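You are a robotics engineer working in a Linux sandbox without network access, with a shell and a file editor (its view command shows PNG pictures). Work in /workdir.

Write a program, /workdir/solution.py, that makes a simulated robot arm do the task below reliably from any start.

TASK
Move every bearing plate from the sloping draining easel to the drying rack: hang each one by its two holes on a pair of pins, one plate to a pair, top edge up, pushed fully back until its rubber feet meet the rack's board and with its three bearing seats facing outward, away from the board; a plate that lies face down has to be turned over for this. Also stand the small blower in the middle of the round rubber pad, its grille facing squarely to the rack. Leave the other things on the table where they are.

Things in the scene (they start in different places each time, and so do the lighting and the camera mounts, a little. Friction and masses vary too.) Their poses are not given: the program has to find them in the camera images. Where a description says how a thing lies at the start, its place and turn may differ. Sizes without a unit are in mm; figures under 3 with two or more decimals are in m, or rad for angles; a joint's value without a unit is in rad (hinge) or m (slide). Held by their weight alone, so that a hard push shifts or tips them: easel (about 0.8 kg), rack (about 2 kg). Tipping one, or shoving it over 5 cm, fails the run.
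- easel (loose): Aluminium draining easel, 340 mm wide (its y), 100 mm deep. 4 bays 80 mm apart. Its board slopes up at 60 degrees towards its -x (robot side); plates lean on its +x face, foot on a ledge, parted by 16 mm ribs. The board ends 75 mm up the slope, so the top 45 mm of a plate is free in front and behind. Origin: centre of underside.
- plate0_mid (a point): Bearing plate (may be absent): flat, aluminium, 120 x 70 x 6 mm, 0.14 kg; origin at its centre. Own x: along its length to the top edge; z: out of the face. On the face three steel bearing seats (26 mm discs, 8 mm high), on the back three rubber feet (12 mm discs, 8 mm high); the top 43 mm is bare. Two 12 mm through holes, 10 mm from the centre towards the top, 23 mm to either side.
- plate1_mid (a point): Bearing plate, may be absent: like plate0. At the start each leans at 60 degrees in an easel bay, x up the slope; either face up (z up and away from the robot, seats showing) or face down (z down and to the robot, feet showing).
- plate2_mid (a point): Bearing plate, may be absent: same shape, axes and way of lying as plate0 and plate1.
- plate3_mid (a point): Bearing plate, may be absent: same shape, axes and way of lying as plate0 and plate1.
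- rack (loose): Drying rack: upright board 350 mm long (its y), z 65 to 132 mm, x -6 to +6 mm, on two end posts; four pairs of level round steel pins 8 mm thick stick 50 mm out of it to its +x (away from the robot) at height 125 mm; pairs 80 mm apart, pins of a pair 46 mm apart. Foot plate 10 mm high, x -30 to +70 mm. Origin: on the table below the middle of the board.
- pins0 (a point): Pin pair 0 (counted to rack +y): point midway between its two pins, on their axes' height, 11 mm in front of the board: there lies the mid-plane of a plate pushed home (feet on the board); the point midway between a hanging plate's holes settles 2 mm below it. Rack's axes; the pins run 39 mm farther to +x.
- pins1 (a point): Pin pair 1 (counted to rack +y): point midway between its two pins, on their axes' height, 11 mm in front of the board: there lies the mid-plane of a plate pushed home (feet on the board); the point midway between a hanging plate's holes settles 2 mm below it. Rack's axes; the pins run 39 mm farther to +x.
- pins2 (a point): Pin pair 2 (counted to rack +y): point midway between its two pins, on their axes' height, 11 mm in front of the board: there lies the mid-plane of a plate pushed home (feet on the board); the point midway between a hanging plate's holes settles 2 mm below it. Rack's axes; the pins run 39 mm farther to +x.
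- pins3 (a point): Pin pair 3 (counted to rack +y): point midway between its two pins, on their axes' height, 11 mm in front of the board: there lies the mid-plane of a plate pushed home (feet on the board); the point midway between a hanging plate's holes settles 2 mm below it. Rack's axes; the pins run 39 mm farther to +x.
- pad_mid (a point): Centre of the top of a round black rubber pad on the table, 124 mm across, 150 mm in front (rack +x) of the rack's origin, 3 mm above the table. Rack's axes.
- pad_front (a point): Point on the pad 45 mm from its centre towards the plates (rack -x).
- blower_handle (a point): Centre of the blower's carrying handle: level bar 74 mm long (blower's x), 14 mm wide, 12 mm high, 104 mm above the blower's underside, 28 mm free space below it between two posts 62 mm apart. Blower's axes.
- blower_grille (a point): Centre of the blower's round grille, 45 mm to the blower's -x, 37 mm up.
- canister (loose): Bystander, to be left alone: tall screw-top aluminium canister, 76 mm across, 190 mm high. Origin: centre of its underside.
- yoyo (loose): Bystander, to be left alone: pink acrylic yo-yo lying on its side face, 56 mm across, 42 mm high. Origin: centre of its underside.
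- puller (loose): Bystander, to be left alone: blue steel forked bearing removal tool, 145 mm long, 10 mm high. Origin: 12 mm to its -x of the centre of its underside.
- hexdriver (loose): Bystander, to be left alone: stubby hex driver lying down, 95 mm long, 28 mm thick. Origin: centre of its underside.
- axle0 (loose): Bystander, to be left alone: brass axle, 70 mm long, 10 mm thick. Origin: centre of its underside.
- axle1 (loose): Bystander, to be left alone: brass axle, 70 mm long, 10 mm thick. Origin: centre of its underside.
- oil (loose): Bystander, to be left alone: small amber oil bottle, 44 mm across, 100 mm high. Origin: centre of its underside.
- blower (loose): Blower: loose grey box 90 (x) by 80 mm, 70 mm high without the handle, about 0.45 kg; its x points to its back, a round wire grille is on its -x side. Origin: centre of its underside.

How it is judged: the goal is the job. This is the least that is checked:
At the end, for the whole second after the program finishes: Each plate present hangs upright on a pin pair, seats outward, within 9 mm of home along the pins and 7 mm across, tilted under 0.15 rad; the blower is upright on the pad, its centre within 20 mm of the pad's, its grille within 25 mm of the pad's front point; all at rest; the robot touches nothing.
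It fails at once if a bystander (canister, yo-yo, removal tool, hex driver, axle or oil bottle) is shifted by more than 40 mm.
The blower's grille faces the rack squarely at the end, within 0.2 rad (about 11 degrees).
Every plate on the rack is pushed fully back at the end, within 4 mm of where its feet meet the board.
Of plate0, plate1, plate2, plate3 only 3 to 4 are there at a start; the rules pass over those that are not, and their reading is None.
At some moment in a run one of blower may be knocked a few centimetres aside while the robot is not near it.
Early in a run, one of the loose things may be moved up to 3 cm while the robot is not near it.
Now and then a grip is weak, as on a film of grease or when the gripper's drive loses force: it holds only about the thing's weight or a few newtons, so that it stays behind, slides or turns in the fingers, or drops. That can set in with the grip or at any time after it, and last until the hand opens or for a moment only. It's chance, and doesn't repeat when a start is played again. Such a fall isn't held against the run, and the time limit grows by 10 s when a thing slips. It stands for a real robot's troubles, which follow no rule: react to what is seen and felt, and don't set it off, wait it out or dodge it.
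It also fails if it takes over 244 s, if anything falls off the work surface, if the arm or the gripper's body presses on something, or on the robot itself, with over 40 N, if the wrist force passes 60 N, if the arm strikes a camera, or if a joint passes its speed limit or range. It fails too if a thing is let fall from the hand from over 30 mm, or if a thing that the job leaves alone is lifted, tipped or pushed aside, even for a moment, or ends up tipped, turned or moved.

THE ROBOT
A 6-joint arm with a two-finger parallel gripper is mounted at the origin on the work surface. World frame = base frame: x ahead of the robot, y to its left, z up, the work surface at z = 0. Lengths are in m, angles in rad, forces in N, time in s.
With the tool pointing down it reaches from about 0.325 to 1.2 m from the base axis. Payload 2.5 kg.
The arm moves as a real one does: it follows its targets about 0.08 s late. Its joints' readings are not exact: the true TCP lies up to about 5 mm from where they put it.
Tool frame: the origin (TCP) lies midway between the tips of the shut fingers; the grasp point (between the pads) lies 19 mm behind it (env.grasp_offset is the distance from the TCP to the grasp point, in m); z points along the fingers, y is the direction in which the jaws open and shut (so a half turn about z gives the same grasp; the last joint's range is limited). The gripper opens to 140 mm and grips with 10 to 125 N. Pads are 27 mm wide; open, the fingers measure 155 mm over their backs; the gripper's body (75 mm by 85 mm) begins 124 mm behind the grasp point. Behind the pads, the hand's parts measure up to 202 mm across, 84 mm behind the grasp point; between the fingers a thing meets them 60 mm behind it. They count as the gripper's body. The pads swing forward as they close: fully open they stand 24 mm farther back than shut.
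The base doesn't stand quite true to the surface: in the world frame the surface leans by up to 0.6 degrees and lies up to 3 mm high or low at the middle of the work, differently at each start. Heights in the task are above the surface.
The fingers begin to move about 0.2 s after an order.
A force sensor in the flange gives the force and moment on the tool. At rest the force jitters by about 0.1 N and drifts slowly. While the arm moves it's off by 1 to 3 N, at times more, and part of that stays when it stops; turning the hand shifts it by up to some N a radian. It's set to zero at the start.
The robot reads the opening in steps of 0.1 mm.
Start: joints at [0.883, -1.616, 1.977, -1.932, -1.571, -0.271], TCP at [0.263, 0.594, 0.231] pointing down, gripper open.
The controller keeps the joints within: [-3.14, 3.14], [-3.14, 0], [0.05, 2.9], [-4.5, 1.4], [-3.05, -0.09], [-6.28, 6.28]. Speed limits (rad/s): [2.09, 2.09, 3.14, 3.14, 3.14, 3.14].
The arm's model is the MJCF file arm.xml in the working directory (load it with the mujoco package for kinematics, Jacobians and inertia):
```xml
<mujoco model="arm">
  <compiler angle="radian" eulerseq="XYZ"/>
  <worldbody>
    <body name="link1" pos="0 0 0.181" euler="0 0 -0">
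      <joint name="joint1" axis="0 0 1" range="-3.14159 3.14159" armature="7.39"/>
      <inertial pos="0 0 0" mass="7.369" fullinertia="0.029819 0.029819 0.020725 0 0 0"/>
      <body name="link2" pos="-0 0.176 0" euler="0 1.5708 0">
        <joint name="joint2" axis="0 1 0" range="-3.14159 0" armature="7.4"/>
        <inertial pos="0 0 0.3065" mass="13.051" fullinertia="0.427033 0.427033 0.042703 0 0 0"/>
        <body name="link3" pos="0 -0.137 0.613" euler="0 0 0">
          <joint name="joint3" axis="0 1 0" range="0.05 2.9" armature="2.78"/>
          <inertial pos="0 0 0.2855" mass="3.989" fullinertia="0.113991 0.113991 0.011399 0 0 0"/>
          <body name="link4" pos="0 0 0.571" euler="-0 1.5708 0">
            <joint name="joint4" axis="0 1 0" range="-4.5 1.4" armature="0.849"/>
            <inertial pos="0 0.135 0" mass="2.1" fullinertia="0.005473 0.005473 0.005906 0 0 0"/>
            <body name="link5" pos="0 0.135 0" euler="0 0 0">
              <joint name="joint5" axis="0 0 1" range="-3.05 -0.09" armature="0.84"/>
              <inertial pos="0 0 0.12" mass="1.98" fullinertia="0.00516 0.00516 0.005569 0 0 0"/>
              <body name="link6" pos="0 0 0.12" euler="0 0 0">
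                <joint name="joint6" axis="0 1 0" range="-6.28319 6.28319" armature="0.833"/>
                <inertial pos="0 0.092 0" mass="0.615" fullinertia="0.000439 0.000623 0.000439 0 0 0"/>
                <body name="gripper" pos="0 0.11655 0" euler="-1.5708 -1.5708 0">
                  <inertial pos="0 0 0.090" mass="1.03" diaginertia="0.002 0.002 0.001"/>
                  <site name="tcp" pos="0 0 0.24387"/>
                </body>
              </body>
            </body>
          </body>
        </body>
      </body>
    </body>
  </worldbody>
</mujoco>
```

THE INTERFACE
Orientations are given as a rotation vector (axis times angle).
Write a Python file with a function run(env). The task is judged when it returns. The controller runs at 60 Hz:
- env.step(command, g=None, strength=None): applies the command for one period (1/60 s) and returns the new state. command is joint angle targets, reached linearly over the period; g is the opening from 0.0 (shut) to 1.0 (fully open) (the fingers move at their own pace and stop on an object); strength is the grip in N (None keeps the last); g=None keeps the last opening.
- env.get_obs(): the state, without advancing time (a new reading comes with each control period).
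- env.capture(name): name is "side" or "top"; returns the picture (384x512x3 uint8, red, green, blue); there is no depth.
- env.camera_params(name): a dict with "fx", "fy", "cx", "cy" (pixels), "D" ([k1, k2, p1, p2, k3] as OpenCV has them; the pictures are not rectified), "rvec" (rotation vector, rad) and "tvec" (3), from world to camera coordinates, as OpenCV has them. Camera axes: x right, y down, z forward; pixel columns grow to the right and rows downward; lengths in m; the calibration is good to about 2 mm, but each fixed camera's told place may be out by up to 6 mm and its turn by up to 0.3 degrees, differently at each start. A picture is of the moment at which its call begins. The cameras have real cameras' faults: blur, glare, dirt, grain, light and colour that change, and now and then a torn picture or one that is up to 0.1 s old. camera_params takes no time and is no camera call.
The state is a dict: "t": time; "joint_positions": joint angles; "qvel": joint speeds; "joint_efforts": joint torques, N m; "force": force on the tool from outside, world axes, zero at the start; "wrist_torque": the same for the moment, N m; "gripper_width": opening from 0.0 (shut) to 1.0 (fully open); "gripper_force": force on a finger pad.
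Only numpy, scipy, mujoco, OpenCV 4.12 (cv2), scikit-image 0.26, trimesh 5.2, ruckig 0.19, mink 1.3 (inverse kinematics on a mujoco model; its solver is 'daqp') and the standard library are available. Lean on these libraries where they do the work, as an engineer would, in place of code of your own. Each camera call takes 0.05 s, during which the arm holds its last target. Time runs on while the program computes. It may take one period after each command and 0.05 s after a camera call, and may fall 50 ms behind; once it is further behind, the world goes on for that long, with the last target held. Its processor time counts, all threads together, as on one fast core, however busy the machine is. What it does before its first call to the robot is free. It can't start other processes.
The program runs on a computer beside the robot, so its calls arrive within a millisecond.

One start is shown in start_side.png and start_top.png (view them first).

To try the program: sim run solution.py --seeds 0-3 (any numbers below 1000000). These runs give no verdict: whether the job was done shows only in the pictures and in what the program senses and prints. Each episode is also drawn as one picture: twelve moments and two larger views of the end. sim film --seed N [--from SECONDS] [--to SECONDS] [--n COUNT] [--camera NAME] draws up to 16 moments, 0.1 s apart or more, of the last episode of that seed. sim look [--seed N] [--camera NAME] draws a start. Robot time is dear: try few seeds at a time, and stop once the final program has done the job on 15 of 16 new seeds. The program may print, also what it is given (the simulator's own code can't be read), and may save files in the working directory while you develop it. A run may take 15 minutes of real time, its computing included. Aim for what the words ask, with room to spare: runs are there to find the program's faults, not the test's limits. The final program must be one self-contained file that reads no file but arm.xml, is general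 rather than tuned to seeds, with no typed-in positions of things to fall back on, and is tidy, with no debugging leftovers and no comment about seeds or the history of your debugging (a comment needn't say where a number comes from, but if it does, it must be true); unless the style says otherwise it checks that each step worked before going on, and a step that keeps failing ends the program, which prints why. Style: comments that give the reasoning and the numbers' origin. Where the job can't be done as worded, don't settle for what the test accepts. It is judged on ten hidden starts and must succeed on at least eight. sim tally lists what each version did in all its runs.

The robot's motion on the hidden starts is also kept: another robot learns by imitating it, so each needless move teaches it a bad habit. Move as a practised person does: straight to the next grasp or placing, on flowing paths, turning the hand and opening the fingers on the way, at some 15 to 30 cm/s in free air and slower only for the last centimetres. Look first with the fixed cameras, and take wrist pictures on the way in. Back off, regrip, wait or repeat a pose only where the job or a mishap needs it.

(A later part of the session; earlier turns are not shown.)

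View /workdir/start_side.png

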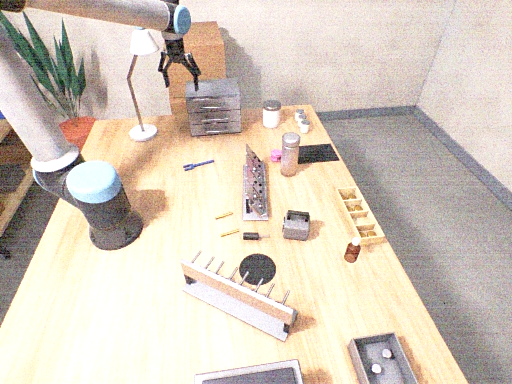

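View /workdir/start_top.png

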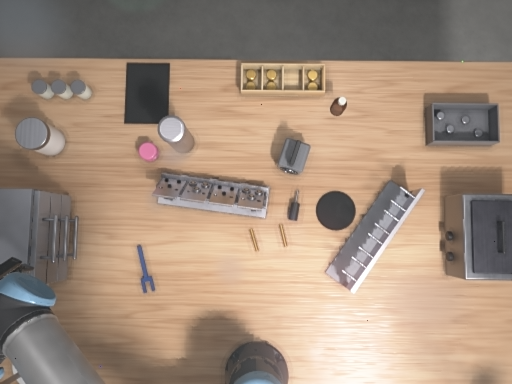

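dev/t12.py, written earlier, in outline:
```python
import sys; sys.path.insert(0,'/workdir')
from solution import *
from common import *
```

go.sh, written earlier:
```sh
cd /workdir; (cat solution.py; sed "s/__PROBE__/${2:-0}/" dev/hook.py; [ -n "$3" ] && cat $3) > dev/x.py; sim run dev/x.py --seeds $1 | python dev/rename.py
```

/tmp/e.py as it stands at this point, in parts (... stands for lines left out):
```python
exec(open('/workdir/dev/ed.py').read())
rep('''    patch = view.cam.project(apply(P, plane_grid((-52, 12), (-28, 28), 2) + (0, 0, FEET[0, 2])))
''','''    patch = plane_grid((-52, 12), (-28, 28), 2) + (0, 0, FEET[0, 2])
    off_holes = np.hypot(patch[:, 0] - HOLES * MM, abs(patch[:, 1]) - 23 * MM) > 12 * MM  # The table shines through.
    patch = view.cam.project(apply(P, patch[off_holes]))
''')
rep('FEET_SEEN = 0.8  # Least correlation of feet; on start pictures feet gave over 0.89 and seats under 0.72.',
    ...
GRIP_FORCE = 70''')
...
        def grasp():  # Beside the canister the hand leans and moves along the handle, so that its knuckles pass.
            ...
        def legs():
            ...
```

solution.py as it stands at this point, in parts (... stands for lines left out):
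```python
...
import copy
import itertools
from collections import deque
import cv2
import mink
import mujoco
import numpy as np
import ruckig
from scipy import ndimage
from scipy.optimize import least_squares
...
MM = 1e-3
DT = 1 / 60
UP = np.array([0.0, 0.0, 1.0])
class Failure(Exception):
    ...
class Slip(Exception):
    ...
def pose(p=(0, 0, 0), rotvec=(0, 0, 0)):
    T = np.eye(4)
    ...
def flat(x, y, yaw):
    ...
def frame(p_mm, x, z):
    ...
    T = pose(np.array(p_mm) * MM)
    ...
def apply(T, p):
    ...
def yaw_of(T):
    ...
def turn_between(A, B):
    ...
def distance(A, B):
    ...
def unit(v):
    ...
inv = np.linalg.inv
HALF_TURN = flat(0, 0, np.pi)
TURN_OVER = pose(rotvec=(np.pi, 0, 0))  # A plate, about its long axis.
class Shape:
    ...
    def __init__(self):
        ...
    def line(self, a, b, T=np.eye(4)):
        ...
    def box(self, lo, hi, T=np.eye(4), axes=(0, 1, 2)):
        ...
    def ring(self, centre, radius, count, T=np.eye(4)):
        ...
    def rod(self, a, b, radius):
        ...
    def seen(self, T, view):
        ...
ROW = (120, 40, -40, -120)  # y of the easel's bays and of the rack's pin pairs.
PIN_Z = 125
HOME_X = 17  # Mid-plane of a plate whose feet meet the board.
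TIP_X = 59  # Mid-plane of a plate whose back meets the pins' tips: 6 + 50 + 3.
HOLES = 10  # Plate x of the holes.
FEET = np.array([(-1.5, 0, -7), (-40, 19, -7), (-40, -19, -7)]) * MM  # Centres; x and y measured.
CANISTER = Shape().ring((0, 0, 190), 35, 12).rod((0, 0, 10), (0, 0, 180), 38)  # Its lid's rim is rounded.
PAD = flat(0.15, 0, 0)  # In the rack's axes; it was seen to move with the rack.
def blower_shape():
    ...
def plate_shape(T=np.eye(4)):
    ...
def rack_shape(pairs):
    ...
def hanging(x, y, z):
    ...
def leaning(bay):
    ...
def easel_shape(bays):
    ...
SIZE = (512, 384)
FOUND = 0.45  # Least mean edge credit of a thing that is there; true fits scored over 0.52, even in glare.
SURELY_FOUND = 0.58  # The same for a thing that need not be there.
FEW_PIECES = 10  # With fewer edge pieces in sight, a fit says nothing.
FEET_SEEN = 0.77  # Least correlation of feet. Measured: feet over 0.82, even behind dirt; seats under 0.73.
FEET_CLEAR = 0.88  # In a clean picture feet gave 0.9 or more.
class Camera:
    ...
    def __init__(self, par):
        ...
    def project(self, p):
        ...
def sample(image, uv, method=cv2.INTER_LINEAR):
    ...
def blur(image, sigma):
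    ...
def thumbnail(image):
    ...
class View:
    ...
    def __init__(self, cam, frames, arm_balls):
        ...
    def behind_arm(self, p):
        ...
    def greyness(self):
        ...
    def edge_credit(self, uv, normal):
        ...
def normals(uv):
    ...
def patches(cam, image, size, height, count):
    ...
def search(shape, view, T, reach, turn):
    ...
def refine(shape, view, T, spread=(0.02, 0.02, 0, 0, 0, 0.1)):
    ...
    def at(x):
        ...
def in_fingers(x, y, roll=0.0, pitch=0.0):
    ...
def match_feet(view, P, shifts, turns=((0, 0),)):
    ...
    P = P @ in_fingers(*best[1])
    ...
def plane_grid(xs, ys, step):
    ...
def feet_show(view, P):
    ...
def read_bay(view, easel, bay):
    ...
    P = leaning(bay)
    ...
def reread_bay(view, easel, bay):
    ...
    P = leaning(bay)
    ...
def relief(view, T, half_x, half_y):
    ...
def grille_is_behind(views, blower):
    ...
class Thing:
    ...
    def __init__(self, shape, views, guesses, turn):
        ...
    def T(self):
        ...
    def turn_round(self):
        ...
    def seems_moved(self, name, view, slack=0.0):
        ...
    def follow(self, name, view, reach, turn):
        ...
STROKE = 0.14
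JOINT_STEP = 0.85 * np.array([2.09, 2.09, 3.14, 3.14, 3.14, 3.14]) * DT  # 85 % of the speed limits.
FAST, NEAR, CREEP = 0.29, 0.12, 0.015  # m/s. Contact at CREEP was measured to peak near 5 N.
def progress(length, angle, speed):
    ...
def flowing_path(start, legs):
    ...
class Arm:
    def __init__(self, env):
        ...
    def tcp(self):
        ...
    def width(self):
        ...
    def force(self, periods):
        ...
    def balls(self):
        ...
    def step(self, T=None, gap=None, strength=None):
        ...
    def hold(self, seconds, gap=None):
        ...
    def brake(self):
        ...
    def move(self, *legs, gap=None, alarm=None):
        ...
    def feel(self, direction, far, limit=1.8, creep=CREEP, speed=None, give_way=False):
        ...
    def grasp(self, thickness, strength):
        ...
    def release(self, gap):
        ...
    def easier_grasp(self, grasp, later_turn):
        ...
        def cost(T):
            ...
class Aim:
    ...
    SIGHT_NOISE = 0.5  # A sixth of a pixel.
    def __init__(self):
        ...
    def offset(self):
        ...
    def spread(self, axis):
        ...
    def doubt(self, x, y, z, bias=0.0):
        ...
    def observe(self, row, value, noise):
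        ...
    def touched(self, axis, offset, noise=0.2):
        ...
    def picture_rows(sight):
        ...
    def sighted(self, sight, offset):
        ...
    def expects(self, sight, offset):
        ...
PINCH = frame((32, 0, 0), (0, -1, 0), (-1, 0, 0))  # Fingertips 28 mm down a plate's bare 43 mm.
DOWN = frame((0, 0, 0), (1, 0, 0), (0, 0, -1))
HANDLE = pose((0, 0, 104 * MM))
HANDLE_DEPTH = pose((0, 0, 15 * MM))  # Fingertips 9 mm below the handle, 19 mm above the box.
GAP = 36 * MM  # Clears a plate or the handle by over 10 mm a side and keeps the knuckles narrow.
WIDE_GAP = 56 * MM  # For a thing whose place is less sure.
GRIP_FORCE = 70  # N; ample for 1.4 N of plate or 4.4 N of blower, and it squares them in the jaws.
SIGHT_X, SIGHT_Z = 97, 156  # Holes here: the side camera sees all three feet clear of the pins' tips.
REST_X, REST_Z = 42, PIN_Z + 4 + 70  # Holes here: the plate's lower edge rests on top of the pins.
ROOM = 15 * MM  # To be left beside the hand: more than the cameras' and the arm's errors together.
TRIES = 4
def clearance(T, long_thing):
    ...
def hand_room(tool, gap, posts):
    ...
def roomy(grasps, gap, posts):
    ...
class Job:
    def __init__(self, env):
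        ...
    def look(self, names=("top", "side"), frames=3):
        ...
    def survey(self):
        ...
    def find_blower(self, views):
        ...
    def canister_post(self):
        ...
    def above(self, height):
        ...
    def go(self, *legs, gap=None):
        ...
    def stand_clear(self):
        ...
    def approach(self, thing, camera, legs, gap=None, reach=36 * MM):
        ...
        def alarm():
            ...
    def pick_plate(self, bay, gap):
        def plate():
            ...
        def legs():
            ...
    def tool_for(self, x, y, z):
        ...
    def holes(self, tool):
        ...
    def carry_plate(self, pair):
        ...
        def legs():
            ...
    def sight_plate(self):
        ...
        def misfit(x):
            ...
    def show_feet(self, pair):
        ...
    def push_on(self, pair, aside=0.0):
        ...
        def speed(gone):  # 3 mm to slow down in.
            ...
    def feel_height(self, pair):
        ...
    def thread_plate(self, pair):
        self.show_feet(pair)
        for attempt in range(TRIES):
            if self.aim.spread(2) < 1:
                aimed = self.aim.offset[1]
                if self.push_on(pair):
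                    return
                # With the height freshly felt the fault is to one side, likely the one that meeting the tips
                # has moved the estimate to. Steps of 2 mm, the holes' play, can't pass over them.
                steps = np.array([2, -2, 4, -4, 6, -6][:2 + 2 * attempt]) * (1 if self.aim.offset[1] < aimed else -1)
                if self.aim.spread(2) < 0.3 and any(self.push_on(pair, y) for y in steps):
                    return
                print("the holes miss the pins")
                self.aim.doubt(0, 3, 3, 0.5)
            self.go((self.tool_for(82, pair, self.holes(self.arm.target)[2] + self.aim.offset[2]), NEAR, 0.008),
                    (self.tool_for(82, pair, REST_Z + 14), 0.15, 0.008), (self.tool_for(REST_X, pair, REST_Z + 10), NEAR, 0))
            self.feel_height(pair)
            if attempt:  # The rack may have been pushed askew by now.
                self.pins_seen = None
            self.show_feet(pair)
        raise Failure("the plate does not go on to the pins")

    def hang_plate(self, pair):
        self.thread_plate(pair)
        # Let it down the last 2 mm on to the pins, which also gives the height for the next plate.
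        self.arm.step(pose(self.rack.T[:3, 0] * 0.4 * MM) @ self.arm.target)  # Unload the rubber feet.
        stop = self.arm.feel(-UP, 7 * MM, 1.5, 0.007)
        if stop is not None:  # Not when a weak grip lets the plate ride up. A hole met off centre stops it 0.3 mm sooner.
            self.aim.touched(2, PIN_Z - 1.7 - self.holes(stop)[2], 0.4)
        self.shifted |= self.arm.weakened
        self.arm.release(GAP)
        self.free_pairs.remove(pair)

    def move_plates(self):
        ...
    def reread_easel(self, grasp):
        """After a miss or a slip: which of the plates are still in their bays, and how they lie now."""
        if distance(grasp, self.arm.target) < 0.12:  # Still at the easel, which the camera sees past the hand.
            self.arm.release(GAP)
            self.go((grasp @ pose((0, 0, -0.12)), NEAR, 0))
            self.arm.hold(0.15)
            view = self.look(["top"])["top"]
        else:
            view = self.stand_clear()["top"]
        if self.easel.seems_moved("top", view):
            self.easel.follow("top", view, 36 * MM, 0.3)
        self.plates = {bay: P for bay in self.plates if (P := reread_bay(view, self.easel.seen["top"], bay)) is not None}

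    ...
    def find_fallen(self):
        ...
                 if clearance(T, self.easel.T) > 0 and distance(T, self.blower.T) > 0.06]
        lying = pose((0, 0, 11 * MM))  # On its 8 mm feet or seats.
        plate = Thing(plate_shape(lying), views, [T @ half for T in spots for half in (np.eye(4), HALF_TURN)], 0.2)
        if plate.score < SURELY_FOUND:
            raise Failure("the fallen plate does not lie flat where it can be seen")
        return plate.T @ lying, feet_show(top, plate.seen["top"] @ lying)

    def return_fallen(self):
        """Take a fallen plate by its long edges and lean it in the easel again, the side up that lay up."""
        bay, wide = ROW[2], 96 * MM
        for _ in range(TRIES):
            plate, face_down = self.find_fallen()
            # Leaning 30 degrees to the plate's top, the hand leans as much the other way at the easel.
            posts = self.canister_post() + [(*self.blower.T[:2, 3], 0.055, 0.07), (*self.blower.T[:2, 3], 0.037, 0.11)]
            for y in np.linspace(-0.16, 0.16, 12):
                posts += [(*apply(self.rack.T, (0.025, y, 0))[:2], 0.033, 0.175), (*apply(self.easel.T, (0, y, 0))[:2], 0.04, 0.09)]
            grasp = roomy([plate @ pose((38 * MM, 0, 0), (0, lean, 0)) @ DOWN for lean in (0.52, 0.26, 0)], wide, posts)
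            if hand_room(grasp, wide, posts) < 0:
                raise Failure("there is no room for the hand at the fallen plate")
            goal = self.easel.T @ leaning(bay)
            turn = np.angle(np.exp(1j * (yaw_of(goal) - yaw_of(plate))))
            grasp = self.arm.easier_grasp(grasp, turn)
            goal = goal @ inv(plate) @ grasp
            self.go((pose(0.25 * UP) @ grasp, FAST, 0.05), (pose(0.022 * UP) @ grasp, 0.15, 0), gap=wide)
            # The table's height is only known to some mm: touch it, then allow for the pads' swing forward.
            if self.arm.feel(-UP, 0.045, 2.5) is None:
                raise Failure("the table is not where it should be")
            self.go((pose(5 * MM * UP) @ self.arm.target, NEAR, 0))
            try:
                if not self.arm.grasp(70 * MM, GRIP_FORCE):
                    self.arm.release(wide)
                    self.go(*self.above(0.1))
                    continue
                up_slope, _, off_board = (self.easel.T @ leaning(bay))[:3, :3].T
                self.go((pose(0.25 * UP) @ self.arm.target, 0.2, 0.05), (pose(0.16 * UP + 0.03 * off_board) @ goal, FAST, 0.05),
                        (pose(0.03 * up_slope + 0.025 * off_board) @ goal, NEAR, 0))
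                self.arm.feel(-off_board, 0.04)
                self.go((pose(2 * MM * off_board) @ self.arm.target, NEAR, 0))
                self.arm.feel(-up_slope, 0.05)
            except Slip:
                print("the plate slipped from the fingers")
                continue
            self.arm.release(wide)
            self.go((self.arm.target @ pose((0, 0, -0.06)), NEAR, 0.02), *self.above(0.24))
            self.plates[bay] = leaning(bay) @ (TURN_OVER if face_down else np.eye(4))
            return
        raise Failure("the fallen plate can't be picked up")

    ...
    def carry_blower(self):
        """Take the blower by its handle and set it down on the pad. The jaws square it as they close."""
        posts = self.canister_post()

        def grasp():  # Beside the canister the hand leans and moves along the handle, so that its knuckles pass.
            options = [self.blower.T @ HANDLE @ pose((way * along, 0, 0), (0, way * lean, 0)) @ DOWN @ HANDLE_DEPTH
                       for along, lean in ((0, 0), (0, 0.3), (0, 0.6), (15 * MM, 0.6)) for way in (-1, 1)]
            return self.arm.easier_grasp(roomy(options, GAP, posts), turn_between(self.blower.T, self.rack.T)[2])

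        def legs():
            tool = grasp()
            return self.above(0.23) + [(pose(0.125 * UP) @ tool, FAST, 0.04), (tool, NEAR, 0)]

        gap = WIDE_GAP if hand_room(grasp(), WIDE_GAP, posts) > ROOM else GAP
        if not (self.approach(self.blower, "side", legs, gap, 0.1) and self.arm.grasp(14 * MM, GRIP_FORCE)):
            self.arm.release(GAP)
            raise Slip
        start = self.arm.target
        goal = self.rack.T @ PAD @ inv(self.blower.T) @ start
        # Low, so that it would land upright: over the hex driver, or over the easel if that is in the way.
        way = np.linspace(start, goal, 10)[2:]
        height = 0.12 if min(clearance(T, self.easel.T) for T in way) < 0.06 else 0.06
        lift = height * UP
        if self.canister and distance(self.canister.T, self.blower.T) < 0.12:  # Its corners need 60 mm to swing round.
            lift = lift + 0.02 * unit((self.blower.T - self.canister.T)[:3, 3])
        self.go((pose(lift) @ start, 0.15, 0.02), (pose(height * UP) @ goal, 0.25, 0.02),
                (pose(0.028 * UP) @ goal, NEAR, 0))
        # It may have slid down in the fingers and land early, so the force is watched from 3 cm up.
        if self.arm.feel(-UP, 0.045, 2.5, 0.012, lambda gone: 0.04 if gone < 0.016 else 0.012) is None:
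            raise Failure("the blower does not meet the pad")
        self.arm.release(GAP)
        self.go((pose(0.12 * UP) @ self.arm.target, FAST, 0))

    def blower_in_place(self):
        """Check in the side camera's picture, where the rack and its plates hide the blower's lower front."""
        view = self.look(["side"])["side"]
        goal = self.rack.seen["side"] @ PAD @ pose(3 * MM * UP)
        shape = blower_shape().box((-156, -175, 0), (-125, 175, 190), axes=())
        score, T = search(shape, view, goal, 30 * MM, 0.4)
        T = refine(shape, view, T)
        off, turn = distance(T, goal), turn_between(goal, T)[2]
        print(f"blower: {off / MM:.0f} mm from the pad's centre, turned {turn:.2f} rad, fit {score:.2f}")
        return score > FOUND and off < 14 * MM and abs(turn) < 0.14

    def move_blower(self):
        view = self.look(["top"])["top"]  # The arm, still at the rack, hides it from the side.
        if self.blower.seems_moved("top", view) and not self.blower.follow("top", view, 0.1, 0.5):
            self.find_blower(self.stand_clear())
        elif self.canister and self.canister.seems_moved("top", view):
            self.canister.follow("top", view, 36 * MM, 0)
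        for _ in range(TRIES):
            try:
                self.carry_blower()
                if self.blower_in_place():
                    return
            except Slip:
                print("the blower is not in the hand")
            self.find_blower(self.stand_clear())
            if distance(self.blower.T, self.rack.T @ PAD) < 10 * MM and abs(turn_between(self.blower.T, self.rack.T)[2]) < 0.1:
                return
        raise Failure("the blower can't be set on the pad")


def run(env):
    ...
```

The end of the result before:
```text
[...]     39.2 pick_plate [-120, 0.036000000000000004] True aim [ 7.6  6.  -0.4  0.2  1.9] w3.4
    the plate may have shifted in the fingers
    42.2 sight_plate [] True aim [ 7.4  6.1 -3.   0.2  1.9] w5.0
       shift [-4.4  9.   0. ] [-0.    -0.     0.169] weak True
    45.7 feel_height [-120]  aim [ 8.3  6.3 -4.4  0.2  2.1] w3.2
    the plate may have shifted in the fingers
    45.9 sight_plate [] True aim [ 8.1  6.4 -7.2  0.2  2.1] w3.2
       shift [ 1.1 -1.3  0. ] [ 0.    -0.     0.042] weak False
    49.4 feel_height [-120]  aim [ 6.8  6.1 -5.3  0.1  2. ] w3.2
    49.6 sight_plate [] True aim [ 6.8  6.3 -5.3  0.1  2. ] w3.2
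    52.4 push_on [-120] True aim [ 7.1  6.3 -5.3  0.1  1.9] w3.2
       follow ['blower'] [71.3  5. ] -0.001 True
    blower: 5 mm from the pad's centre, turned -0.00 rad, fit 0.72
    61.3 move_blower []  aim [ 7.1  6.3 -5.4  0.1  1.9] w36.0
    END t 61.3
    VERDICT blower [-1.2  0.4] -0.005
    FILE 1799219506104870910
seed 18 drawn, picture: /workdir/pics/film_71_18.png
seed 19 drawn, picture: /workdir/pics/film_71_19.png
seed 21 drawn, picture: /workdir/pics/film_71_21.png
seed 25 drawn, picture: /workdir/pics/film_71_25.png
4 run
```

```bash
cd /workdir/dev && cat > t33.py <<'E'
from t12 import *
import os;os.chdir('/workdir');np.set_printoptions(precision=1)
L=pickle.load(open(f'data/r_{sys.argv[1]}.pkl','rb'));S=[x for x in L['steps'] if x[0] in('move_blower','grasp','release') and x[1]['t']>float(sys.argv[2])]
for x in S[:420:8]:print(x[0],round(x[1]['t'],2),x[1]['force'],x[2][:3,3]*1e3,round(x[1]['gripper_width']*140,1),round(x[1]['gripper_force'],1))
E
python t33.py 21 46.5; cd ..; sim film --seed 21 --from 46 --to 61.5 --n 16 --camera side
```

```text
move_blower 46.51 [-2.6 -0.7 -0.4] [571.1 -65.3 218.5] 56.0 0.0
move_blower 46.64 [-1.3 -0.   0.3] [573.6 -26.7 217. ] 56.0 0.0
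move_blower 46.77 [-3.2 -0.3  1.3] [576.1  11.5 215.6] 56.0 0.0
move_blower 46.91 [-0.9  0.9  0.2] [578.   40.9 211.3] 56.0 0.0
move_blower 47.04 [-1.1  0.1  1.7] [578.8  53.1 196.7] 56.0 0.0
move_blower 47.17 [-1.   1.3  1.5] [578.9  53.9 180.7] 56.0 0.0
move_blower 47.31 [-1.2 -0.9 -0.1] [578.9  53.9 164.7] 56.0 0.0
move_blower 47.49 [-1.9 -1.1  2.3] [578.9  53.9 148.7] 56.0 0.0
move_blower 47.62 [-1.5 -0.3  0.6] [578.9  53.9 132.7] 56.0 0.0
move_blower 47.76 [-1.9 -0.9  0.3] [578.9  53.9 116.7] 56.0 0.0
move_blower 47.89 [-1.7 -1.   0.1] [578.9  53.9 100.7] 56.0 0.0
move_blower 48.02 [-1.8 -0.3 -0.6] [578.9  53.9  89.9] 56.0 0.0
grasp 48.16 [-1.4 -1.1 -0.4] [578.9  53.9  89. ] 56.0 0.0
grasp 48.29 [-1.8 -1.1  0. ] [578.9  53.9  89. ] 56.0 0.0
grasp 48.42 [-1.6 -1.1  0.1] [578.9  53.9  89. ] 44.9 0.0
grasp 48.56 [-1.7 -1.1 -0. ] [578.9  53.9  89. ] 28.9 0.0
grasp 48.69 [-7.7  0.3  8.5] [578.9  53.9  89. ] 11.3 50.7
move_blower 48.83 [-4.2 -0.5  2.3] [578.9  53.9  89.8] 10.5 70.1
move_blower 48.96 [-1.2 -0.8 -5. ] [578.9  53.9 101.1] 10.4 63.4
move_blower 49.09 [-4.8 -0.1  5.6] [578.9  53.9 120.9] 10.1 9.1
move_blower 49.24 [-1.2 -0.8  1.9] [578.9  53.9 133.5] 0.0 0.0
move_blower 49.36 [-1.9 -0.8 -0. ] [578.9  53.9 134.8] 0.0 0.0
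move_blower 49.49 [-1.9 -1.1 -1.9] [578.9  53.9 148.7] 5.9 0.0
move_blower 49.62 [-1.5  0.1 -0.4] [578.9  53.9 179.8] 35.4 0.0
move_blower 49.76 [-2.3  0.   0.4] [578.9  53.9 218.3] 36.0 0.0
move_blower 49.89 [-0.7  0.3  2. ] [578.9  54.  254.2] 36.0 0.0
move_blower 50.02 [-0.9 -1.7  0.8] [575.8  59.2 275.2] 36.0 0.0
move_blower 50.16 [-0.1 -2.8  1.4] [564.3  78.9 280. ] 36.0 0.0
move_blower 50.29 [-0.6 -2.  -0.1] [545.9 110.5 280.1] 36.0 0.0
move_blower 50.42 [-0.9  0.9 -0.8] [526.3 143.9 280.2] 36.0 0.0
move_blower 50.56 [-1.8 -0.8  0.4] [506.8 177.3 280.3] 36.0 0.0
move_blower 50.69 [-2.6  0.1  1.8] [487.3 210.7 280.4] 36.0 0.0
move_blower 50.83 [-1.1 -1.9  0.5] [467.8 244.  280.4] 36.0 0.0
move_blower 50.96 [-2.1 -1.6 -0. ] [448.3 277.4 280.5] 36.0 0.0
move_blower 51.09 [-2.1 -1.2 -0.8] [428.8 310.8 280.6] 36.0 0.0
move_blower 51.23 [-1.8 -1.5  1.3] [409.3 344.2 280.6] 36.0 0.0
move_blower 51.36 [-1.3 -0.4 -0.1] [389.8 377.6 280.7] 36.0 0.0
move_blower 51.49 [-3.3 -3.  -1.1] [370.3 411.  280.8] 36.0 0.0
move_blower 51.62 [-0.5 -1.1  1.5] [350.8 444.4 280.9] 36.0 0.0
move_blower 51.76 [-1.2 -1.4  1.4] [331.3 477.7 280.9] 36.0 0.0
move_blower 51.89 [-0.2 -0.4 -0.2] [311.8 511.1 281. ] 36.0 0.0
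move_blower 52.02 [-1.5 -0.5  0.8] [292.3 544.5 281.1] 36.0 0.0
move_blower 52.16 [-1.  -0.2  0.2] [274.7 574.6 281.2] 36.0 0.0
move_blower 52.29 [-2.4  0.2 -0.2] [265.  591.2 281.2] 36.0 0.0
move_blower 52.42 [-2.1 -0.8 -0.6] [263.2 594.4 281.2] 36.0 0.0
move_blower 52.56 [-0.8 -1.3  0.3] [263.1 594.4 281.2] 36.0 0.0
move_blower 53.16 [-1.3 -1.   0.5] [263.8 593.2 281.1] 36.0 0.0
move_blower 53.29 [-2.3 -0.4  0.2] [270.8 581.3 279.6] 41.9 0.0
move_blower 53.42 [-1.5  0.9 -0.7] [286.4 554.6 276.3] 56.0 0.0
move_blower 53.56 [-0.7 -1.3 -1. ] [305.7 521.5 272.2] 56.0 0.0
move_blower 53.69 [-1.6 -1.2 -0.7] [325.1 488.3 268. ] 56.0 0.0
move_blower 53.83 [-3.1 -0.9 -0.1] [344.5 455.1 263.9] 56.0 0.0
move_blower 53.96 [-1.  -0.9  0.1] [363.9 422.  259.8] 56.0 0.0
picture: /workdir/pics/part_4_21.png
```

```bash
cd /workdir && cat > /tmp/e.py <<'E'
exec(open('/workdir/dev/ed.py').read())
rep('''        """Take the blower by its handle and set it down on the pad. The jaws square it as they close."""''',
'''        """Take the blower by its handle, which the jaws square, and set it on the pad. False if it wasn't got."""''')
rep('''            self.arm.release(GAP)
            raise Slip
''','''            print("the fingers did not get the blower")
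            self.arm.release(GAP)
            return False
''')
rep('''        self.go((pose(0.12 * UP) @ self.arm.target, FAST, 0))

''','''        self.go((pose(0.12 * UP) @ self.arm.target, FAST, 0))
        return True

    def blower_stayed_behind(self):
        """After a slip at lift-off the side camera finds it again under the raised hand."""
        if np.linalg.norm((self.arm.target - self.blower.T)[:2, 3]) > 30 * MM:
            return False
        self.go(*self.above(0.23), gap=GAP)
        return self.blower.follow("side", self.look(["side"])["side"], 36 * MM, 0.3)

''')
rep('''                self.carry_blower()
                if self.blower_in_place():
                    return
            except Slip:
                print("the blower is not in the hand")
''','''                if self.carry_blower() and self.blower_in_place():
                    return
            except Slip:
                print("the blower slipped from the fingers")
                if self.blower_stayed_behind():
                    continue
''')
save()
E
python /tmp/e.py; awk 'length>120{print FILENAME":"FNR": "length": "$0}' solution.py; python -m pyflakes solution.py 2>&1 | head
cd dev; sed -e 's/^    print(s,got.*/    print(s,got==lab[s],(inv(J.rack.T)@J.blower.T)[:2,3].round(3),(inv(J.easel.T)@J.blower.T)[:2,3].round(3),[bool(x.seems_moved(n,one[n])) for x,n in((J.rack,"side"),(J.easel,"top"),(J.blower,"side"),(J.blower,"top"))])/' t14.py > t34.py; OMP_NUM_THREADS=1 python t34.py
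```

```text
solution.py:313: 121:     """Try shifts within `reach` in T's own x and y and turns within `turn`, a pixel apart. Gives (mean credit, pose)."""
solution.py:567: 121:         shoulder, forearm, *wrist = (data.body(n).xpos for n in ("link2", "link3", "link4", "link5", "link6", "gripper"))
solution.py:826: 130:         canister = Thing(CANISTER, views, [T @ flat(x, y, 0) for T in spots for x in (-0.015, 0.015) for y in (-0.015, 0.015)], 0)
solution.py:1022: 122:                 (self.tool_for(SIGHT_X, pair, REST_Z + 6), 0.15, 0.015), (self.tool_for(SIGHT_X, pair, SIGHT_Z), 0.15, 0))
solution.py:1039: 125:                     (self.tool_for(82, pair, REST_Z + 14), 0.15, 0.008), (self.tool_for(REST_X, pair, REST_Z + 10), NEAR, 0))
solution.py:1051: 122:         if stop is not None:  # Not when a weak grip lets the plate ride up. A hole met off centre stops it 0.3 mm sooner.
solution.py:1099: 121:         self.plates = {bay: P for bay in self.plates if (P := reread_bay(view, self.easel.seen["top"], bay)) is not None}
solution.py:1125: 132:                 posts += [(*apply(self.rack.T, (0.025, y, 0))[:2], 0.033, 0.175), (*apply(self.easel.T, (0, y, 0))[:2], 0.04, 0.09)]
solution.py:1144: 128:                 self.go((pose(0.25 * UP) @ self.arm.target, 0.2, 0.05), (pose(0.16 * UP + 0.03 * off_board) @ goal, FAST, 0.05),
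solution.py:1228: 127:             if distance(self.blower.T, self.rack.T @ PAD) < 10 * MM and abs(turn_between(self.blower.T, self.rack.T)[2]) < 0.1:
0 True [0.399 0.091] [ 0.188 -0.026] [False, False, False, False]
1 True [0.254 0.103] [ 0.089 -0.266] [False, False, False, False]
2 True [0.393 0.066] [ 0.218 -0.368] [False, False, False, False]
3 True [0.303 0.055] [ 0.14  -0.262] [False, False, False, False]
4 True [0.478 0.117] [ 0.145 -0.241] [False, False, False, False]
5 True [0.405 0.031] [ 0.218 -0.342] [False, False, False, False]
6 True [0.365 0.051] [ 0.222 -0.136] [False, False, False, False]
7 True [ 0.323 -0.039] [ 0.154 -0.161] [False, False, False, False]
8 True [0.44  0.032] [ 0.192 -0.107] [False, False, False, False]
9 True [ 0.334 -0.057] [ 0.038 -0.309] [False, False, False, False]
10 True [0.438 0.045] [ 0.027 -0.344] [False, False, False, False]
11 True [0.29  0.021] [-0.011 -0.41 ] [False, False, False, False]
12 True [0.336 0.044] [ 0.11  -0.383] [False, False, False, False]
13 True [0.375 0.087] [ 0.161 -0.295] [False, False, False, False]
14 True [0.316 0.111] [-0.081 -0.273] [False, False, False, False]
15 True [0.362 0.097] [ 0.167 -0.189] [False, False, False, False]
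16 True [0.294 0.054] [-0.044 -0.346] [False, False, False, False]
17 True [0.296 0.023] [ 0.042 -0.274] [False, False, False, False]
18 True [ 0.323 -0.006] [ 0.164 -0.163] [False, False, False, False]
19 True [0.322 0.055] [ 0.22  -0.179] [False, False, False, False]
20 True [0.468 0.045] [ 0.193 -0.163] [False, False, False, False]
21 True [0.437 0.157] [ 0.196 -0.023] [False, False, False, False]
22 True [ 0.3   -0.006] [ 0.017 -0.32 ] [False, False, False, False]
23 True [0.307 0.031] [ 0.104 -0.295] [False, False, False, False]
D [[0.908 0.927 0.932 0.94  0.967 0.969 0.972 0.973]
 [0.059 0.135 0.137 0.137 0.26  0.265 0.384 0.437]]
U [[-0.112  0.084  0.09   0.091  0.634  0.676  0.7    0.72 ]
 [ 0.069  0.083  0.095  0.095  0.2    0.218  0.231  0.237]]
E [[0.297 0.311 0.327 0.465 0.297 0.311 0.327 0.465]
 [0.013 0.016 0.02  0.03  0.013 0.016 0.02  0.03 ]]
```

```bash
cd /workdir && cat > /tmp/e.py <<'E'
exec(open('/workdir/dev/ed.py').read())
rep('''"""Try shifts within `reach` in T's own x and y and turns within `turn`, a pixel apart. Gives (mean credit, pose)."""''',
    '''"""Try shifts within `reach` of T and turns within `turn`, a pixel (3 mm) apart. Gives (mean credit, pose)."""''')
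rep('''        shoulder, forearm, *wrist = (data.body(n).xpos for n in ("link2", "link3", "link4", "link5", "link6", "gripper"))
''','''        bodies = ("link2", "link3", "link4", "link5", "link6", "gripper")
        shoulder, forearm, *wrist = (data.body(name).xpos for name in bodies)
''')
rep('''        canister = Thing(CANISTER, views, [T @ flat(x, y, 0) for T in spots for x in (-0.015, 0.015) for y in (-0.015, 0.015)], 0)
''','''        nearby = [flat(x, y, 0) for x, y in itertools.product((-0.015, 0.015), repeat=2)]
        canister = Thing(CANISTER, views, [T @ shift for T in spots for shift in nearby], 0)
''')
rep('''0.15, 0.015), (self.tool_for(SIGHT_X, pair, SIGHT_Z), 0.15, 0))''','''0.15, 0.015),
                (self.tool_for(SIGHT_X, pair, SIGHT_Z), 0.15, 0))''')
rep('''            self.go((self.tool_for(82, pair, self.holes(self.arm.target)[2] + self.aim.offset[2]), NEAR, 0.008),
                    (self.tool_for(82, pair, REST_Z + 14), 0.15, 0.008), (self.tool_for(REST_X, pair, REST_Z + 10), NEAR, 0))
''','''            clear_x = TIP_X + 23  # The plate's 8 mm feet, and 15 mm of room, before the pins' tips.
            self.go((self.tool_for(clear_x, pair, self.holes(self.arm.target)[2] + self.aim.offset[2]), NEAR, 0.008),
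                    (self.tool_for(clear_x, pair, REST_Z + 14), 0.15, 0.008),
                    (self.tool_for(REST_X, pair, REST_Z + 10), NEAR, 0))
''')
rep('''        if stop is not None:  # Not when a weak grip lets the plate ride up. A hole met off centre stops it 0.3 mm sooner.
            self.aim.touched(2, PIN_Z - 1.7 - self.holes(stop)[2], 0.4)''','''        if stop is not None:  # There is none when a weak grip lets the plate ride up.
            self.aim.touched(2, PIN_Z - 1.7 - self.holes(stop)[2], 0.4)  # Holes met off centre stop short of 2 mm.''')
rep('''        self.plates = {bay: P for bay in self.plates if (P := reread_bay(view, self.easel.seen["top"], bay)) is not None}
''','''        poses = {bay: reread_bay(view, self.easel.seen["top"], bay) for bay in self.plates}
        self.plates = {bay: P for bay, P in poses.items() if P is not None}
''')
between('''            # Leaning 30 degrees to the plate's top''','''            if hand_room(grasp, wide''','''            posts = self.obstacles()
            # Leaning 30 degrees to the plate's top, the hand leans as much the other way at the easel.
            grasps = [plate @ pose((38 * MM, 0, 0), (0, lean, 0)) @ DOWN for lean in (0.52, 0.26, 0)]
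            grasp = roomy(grasps, wide, posts)
''')
rep('''    def return_fallen(self):''','''    def obstacles(self):
        """The tall things as upright cylinders: canister, blower and its handle, the rack with plates, the easel."""
        blower = self.blower.T[:2, 3]
        posts = self.canister_post() + [(*blower, 0.055, 0.07), (*blower, 0.037, 0.11)]
        for y in np.linspace(-0.16, 0.16, 12):
            posts.append((*apply(self.rack.T, (0.025, y, 0))[:2], 0.033, 0.175))
            posts.append((*apply(self.easel.T, (0, y, 0))[:2], 0.04, 0.09))
        return posts

    def return_fallen(self):''')
rep('''0.2, 0.05), (pose(0.16 * UP + 0.03 * off_board) @ goal, FAST, 0.05),''','''0.2, 0.05),
                        (pose(0.16 * UP + 0.03 * off_board) @ goal, FAST, 0.05),''')
rep('''            if distance(self.blower.T, self.rack.T @ PAD) < 10 * MM and abs(turn_between(self.blower.T, self.rack.T)[2]) < 0.1:
''','''            pad = self.rack.T @ PAD  # Both cameras now see it; it is left alone within half the task's tolerances.
            if distance(self.blower.T, pad) < 10 * MM and abs(turn_between(self.blower.T, pad)[2]) < 0.1:
''')
rep('''        return score > FOUND and off < 14 * MM and abs(turn) < 0.14
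''','''        return score > FOUND and off < 14 * MM and abs(turn) < 0.14  # 70 % of the task's tolerances.
''')
save()
E
python /tmp/e.py; awk 'length>120{print FNR": "length}' solution.py; python - <<'E'
import ast,re
src=open('/workdir/solution.py').read();t=ast.parse(src)
names=[n.name for n in ast.walk(t) if isinstance(n,(ast.FunctionDef,ast.ClassDef))]+[x.id for n in t.body if isinstance(n,ast.Assign) for y in n.targets for x in ast.walk(y) if isinstance(x,ast.Name)]+[a.asname or a.name for n in t.body if isinstance(n,(ast.Import,ast.ImportFrom)) for a in n.names]
print('unused',[n for n in names if len(re.findall(r'\b'+n+r'\b',src))<2])
E
sim run solution.py --seeds 100-107
```

```text
unused []
seed 100: ran (103.62 s, 0.95 s of it while the program computed)
  peaks (forces smoothed over 0.04 s; joint_speed as a share of its limit): {'wrist_N': 11.38, 'joint_speed': 0.58}
  printed:
    blower: 20 mm from the pad's centre, turned -0.03 rad, fit 0.71
    blower: 22 mm from the pad's centre, turned 0.00 rad, fit 0.72
    blower: 20 mm from the pad's centre, turned -0.00 rad, fit 0.73
    blower: 22 mm from the pad's centre, turned -0.00 rad, fit 0.72
    stopped: the blower can't be set on the pad
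seed 101: ran (58.05 s, 0.43 s of it while the program computed)
  peaks (forces smoothed over 0.04 s; joint_speed as a share of its limit): {'wrist_N': 11.51, 'joint_speed': 0.49}
  printed:
    the plate may have shifted in the fingers
    blower: 7 mm from the pad's centre, turned 0.00 rad, fit 0.71
seed 102: ran (43.36 s, 0.31 s of it while the program computed)
  peaks (forces smoothed over 0.04 s; joint_speed as a share of its limit): {'wrist_N': 5.8, 'joint_speed': 0.65}
  printed:
    blower: 10 mm from the pad's centre, turned -0.01 rad, fit 0.66
seed 103: ran (57.54 s, 0.61 s of it while the program computed)
  peaks (forces smoothed over 0.04 s; joint_speed as a share of its limit): {'wrist_N': 5.59, 'joint_speed': 0.65}
  printed:
    blower: 8 mm from the pad's centre, turned -0.03 rad, fit 0.72
seed 104: ran (53.4 s, 0.4 s of it while the program computed)
  peaks (forces smoothed over 0.04 s; joint_speed as a share of its limit): {'wrist_N': 8.51, 'joint_speed': 0.56}
  printed:
    blower: 3 mm from the pad's centre, turned 0.02 rad, fit 0.68
seed 105: ran (59.52 s, 0.53 s of it while the program computed)
  peaks (forces smoothed over 0.04 s; joint_speed as a share of its limit): {'wrist_N': 13.54, 'joint_speed': 0.58}
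  printed:
    blower: 31 mm from the pad's centre, turned -0.05 rad, fit 0.39
    blower: 4 mm from the pad's centre, turned -0.03 rad, fit 0.53
seed 106: ran (82.38 s, 0.78 s of it while the program computed)
  peaks (forces smoothed over 0.04 s; joint_speed as a share of its limit): {'wrist_N': 57.41, 'joint_speed': 0.52}
  printed:
    the holes miss the pins
    blower: 46 mm from the pad's centre, turned -0.03 rad, fit 0.62
    something seems to have moved; looking again
    the hand met something in its way
    the fingers did not get the blower
    something seems to have moved; looking again
    the hand met something in its way
    the fingers did not get the blower
    something seems to have moved; looking again
    the hand met something in its way
    the fingers did not get the blower
    stopped: the blower can't be set on the pad
seed 107: ran (50.15 s, 0.37 s of it while the program computed)
  peaks (forces smoothed over 0.04 s; joint_speed as a share of its limit): {'wrist_N': 7.76, 'joint_speed': 0.63}
  printed:
    the plate may have shifted in the fingers
    blower: 8 mm from the pad's centre, turned -0.04 rad, fit 0.71
seed 100 drawn, picture: /workdir/pics/film_79_100.png
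seed 101 drawn, picture: /workdir/pics/film_79_101.png
seed 102 drawn, picture: /workdir/pics/film_79_102.png
seed 103 drawn, picture: /workdir/pics/film_79_103.png
seed 104 drawn, picture: /workdir/pics/film_79_104.png
seed 105 drawn, picture: /workdir/pics/film_79_105.png
seed 106 drawn, picture: /workdir/pics/film_79_106.png
seed 107 drawn, picture: /workdir/pics/film_79_107.png
8 run
```

View /workdir/pics/film_79_100.png

View /workdir/pics/film_79_106.png

```bash
cd /workdir && bash dev/go.sh 100,105,106
```

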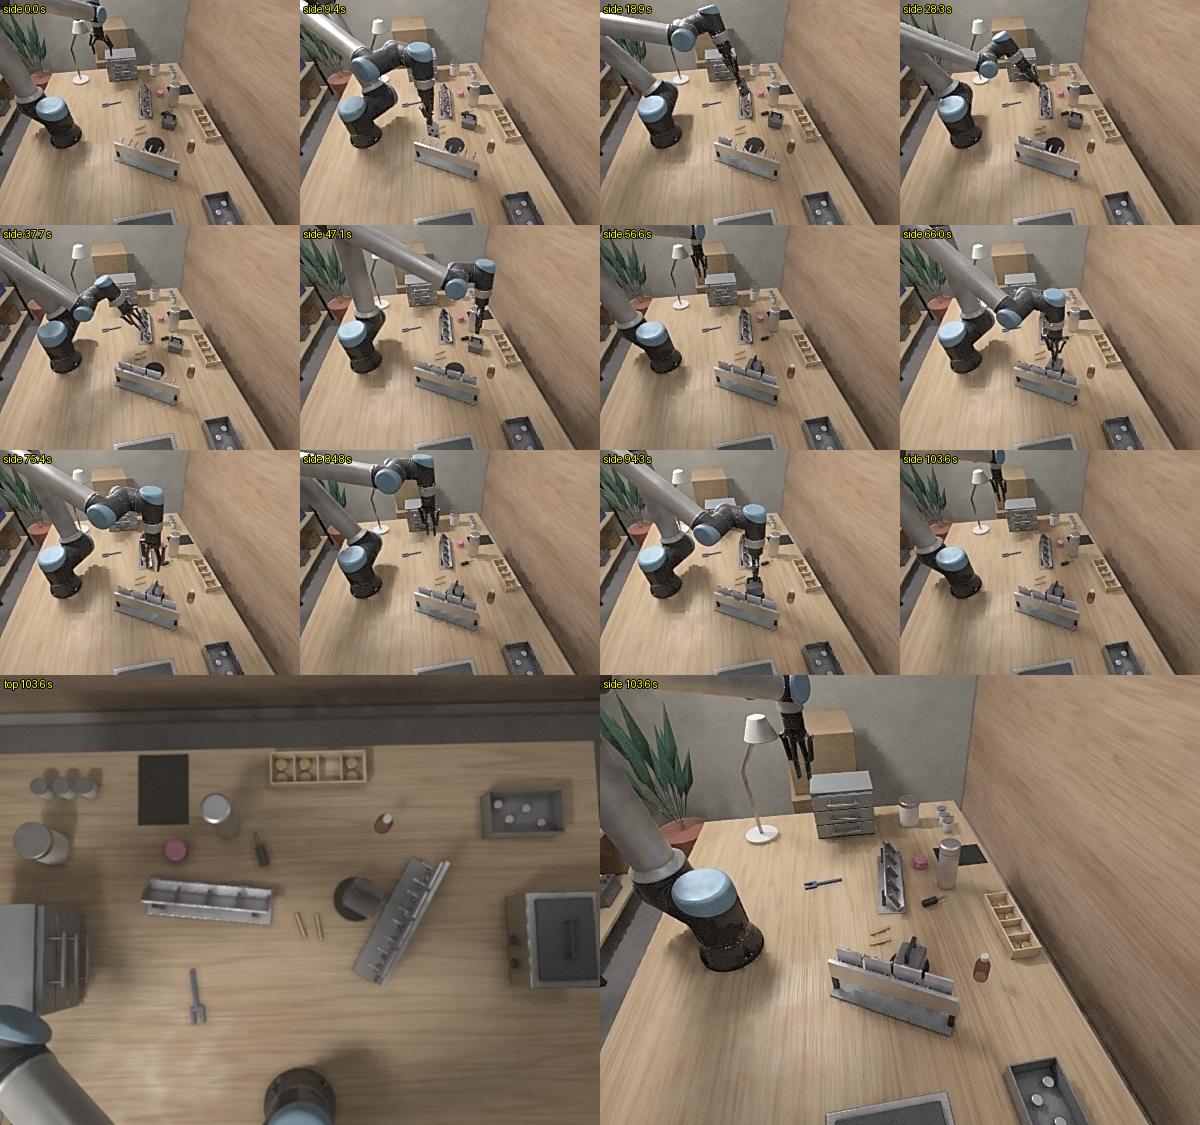

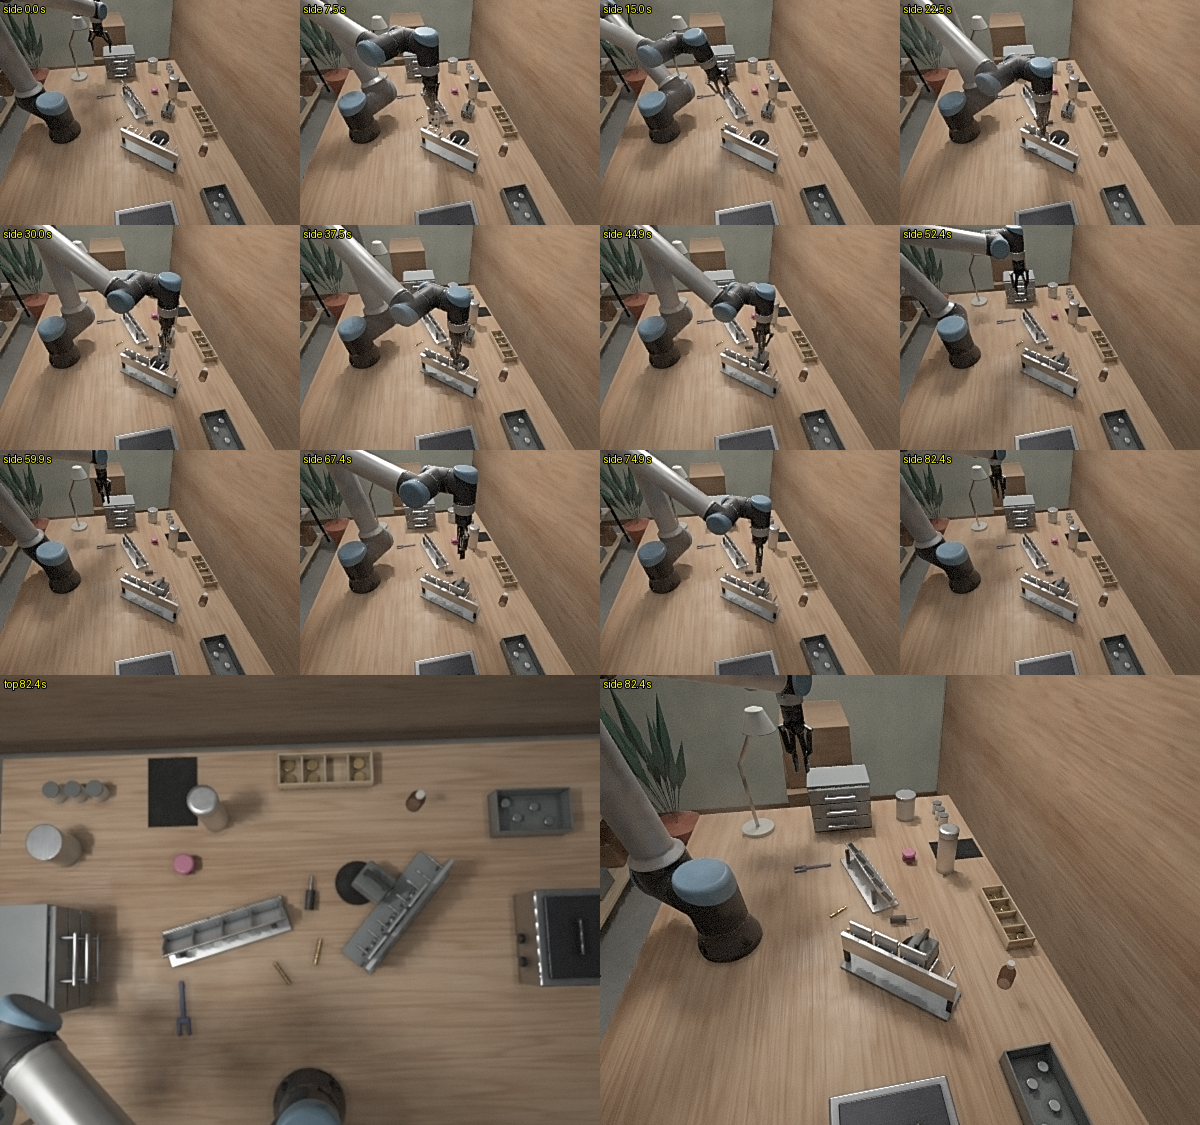

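```text
seed 100: ran (104.17 s, 0.95 s of it while the program computed)
  peaks (forces smoothed over 0.04 s; joint_speed as a share of its limit): {'wrist_N': 10.25, 'joint_speed': 0.58}
  printed:
    0.0 survey []  aim [0. 0. 0. 0. 1.] w140.0
    3.9 pick_plate [120, 0.036000000000000004] True aim [0. 0. 0. 0. 1.] w3.2
    9.6 feel_height [120]  aim [ 0.   0.  -4.2  0.   1. ] w3.2
    9.7 sight_plate [] True aim [ -7.  -16.4  -4.3  -0.    0.7] w3.2
    12.7 push_on [120] True aim [ -6.5 -16.4  -4.3  -0.2   0.4] w3.2
    17.2 pick_plate [40, 0.036000000000000004] True aim [ -6.5 -16.4  -4.4  -0.2   0.5] w3.2
    20.5 sight_plate [] True aim [ -6.1 -13.4  -4.2  -0.1   0.7] w3.2
    23.3 push_on [40] True aim [ -6.2 -13.5  -4.1  -0.1   0.8] w3.2
    27.7 pick_plate [-40, 0.036000000000000004] True aim [ -6.2 -13.5  -3.9  -0.2   0.7] w3.2
    30.9 sight_plate [] True aim [-6.3  5.6 -3.9 -0.2  0.6] w3.2
    33.7 push_on [-40] True aim [-7.   5.5 -3.7 -0.2  0.8] w3.2
    37.9 pick_plate [-120, 0.036000000000000004] True aim [-7.   5.5 -4.  -0.2  0.9] w3.2
    41.1 sight_plate [] True aim [-6.7  4.6 -3.9 -0.2  1. ] w3.2
    43.9 push_on [-120] True aim [-7.   4.5 -3.8 -0.2  1.1] w3.2
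       follow ['blower'] [47.7  2.3] -0.011 True
    blower: 19 mm from the pad's centre, turned -0.03 rad, fit 0.72
    blower: 22 mm from the pad's centre, turned 0.00 rad, fit 0.72
    blower: 20 mm from the pad's centre, turned -0.00 rad, fit 0.72
    blower: 22 mm from the pad's centre, turned 0.00 rad, fit 0.72
    stopped: the blower can't be set on the pad
    END t 101.8
    VERDICT blower [-6.1 -7.6] -0.04
    FILE 1799220231530798499
seed 105: ran (63.99 s, 0.78 s of it while the program computed)
  peaks (forces smoothed over 0.04 s; joint_speed as a share of its limit): {'wrist_N': 13.45, 'joint_speed': 0.58}
  printed:
    0.0 survey []  aim [0. 0. 0. 0. 1.] w140.0
    4.2 pick_plate [120, 0.036000000000000004] True aim [0. 0. 0. 0. 1.] w3.4
    10.2 feel_height [120]  aim [ 0.   0.  -1.5  0.   1. ] w3.4
    10.3 sight_plate [] True aim [ 6.4  2.8 -1.5  0.1  1.2] w3.4
    13.3 push_on [120] True aim [ 6.1  2.8 -1.5  0.2  1.4] w3.4
    18.0 pick_plate [40, 0.036000000000000004] True aim [ 6.1  2.8 -1.5  0.2  1.4] w3.4
    21.5 sight_plate [] True aim [ 5.5 -5.8 -1.8  0.1  1.1] w3.4
    24.2 push_on [40] True aim [ 5.  -5.9 -1.6  0.2  1.3] w3.4
    28.4 pick_plate [-120, 0.036000000000000004] True aim [ 5.  -6.  -1.5  0.1  1.3] w3.4
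    31.6 sight_plate [] True aim [ 5.7  2.1 -1.2  0.2  1.5] w3.4
    34.4 push_on [-40] True aim [ 5.7  2.  -1.2  0.2  1.5] w3.4
    blower: 29 mm from the pad's centre, turned 0.04 rad, fit 0.38
    blower: 2 mm from the pad's centre, turned -0.04 rad, fit 0.52
    58.1 move_blower []  aim [ 5.7  2.  -1.   0.2  1.5] w36.0
    END t 58.1
    VERDICT blower [-2.4 -3.6] -0.047
    FILE 1799220088712079199
seed 106: stopped at 56.18 s: the force at the wrist passed 60 N (56.18 s, 0.52 s of it while the program computed)
  peaks (forces smoothed over 0.04 s; joint_speed as a share of its limit): {'wrist_N': 66.64, 'joint_speed': 0.52}
  printed:
    0.0 survey []  aim [0. 0. 0. 0. 1.] w140.0
    3.6 pick_plate [120, 0.036000000000000004] True aim [0. 0. 0. 0. 1.] w3.4
    9.6 feel_height [120]  aim [0.  0.  2.9 0.  1. ] w3.4
    9.8 sight_plate [] True aim [-1.2 -7.5  2.9  0.   0.9] w3.4
    12.8 push_on [120] True aim [-0.5 -7.4  2.9 -0.2  0.6] w3.4
    16.8 pick_plate [-40, 0.036000000000000004] True aim [-0.5 -7.4  3.  -0.2  0.6] w3.4
    19.8 sight_plate [] True aim [-1.5 -2.4  2.5 -0.4  0.1] w3.4
    22.5 push_on [40] True aim [-2.2 -2.6  2.7 -0.3  0.3] w3.4
    26.4 pick_plate [-120, 0.036000000000000004] True aim [-2.2 -2.5  2.5 -0.3  0.4] w3.4
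    29.9 sight_plate [] True aim [ -1.5 -10.    2.9  -0.2   0.7] w3.4
    31.6 push_on [-40] False aim [-0.4 -9.7  2.5 -0.3  0.4] w3.4
    the holes miss the pins
    35.0 feel_height [-40]  aim [-0.4 -9.7  1.  -0.3  0.4] w3.4
    35.2 sight_plate [] True aim [-0.3 -9.4  1.1 -0.1  0.9] w3.4
    37.8 push_on [-40] True aim [-0.4 -9.5  1.1 -0.2  1. ] w3.4
    blower: 46 mm from the pad's centre, turned -0.04 rad, fit 0.62
    something seems to have moved; looking again
       follow ['blower'] [  2.6 -43.8] 0.084 True
    dev/x.py", line 620, in move
        self.step(back)
        ~~~~~~~~~^^^^^^
      File "/workdir/dev/x.py", line 1281, in step
        try:_step(self,*a,**k)
            ~~~~~^^^^^^^^^^^^^
      File "/workdir/dev/x.py", line 588, in step
        self.obs = self.env.step(joints, None if gap is None else gap / STROKE, strength)
                   ~~~~~~~~~~~~~^^^^^^^^^^^^^^^^^^^^^^^^^^^^^^^^^^^^^^^^^^^^^^^^^^^^^^^^^
    Over: ended
    
    FILE 1799220066573752077
seed 100 drawn, picture: /workdir/pics/film_82_100.png
seed 105 drawn, picture: /workdir/pics/film_82_105.png
seed 106 drawn, picture: /workdir/pics/film_82_106.png
3 run
```

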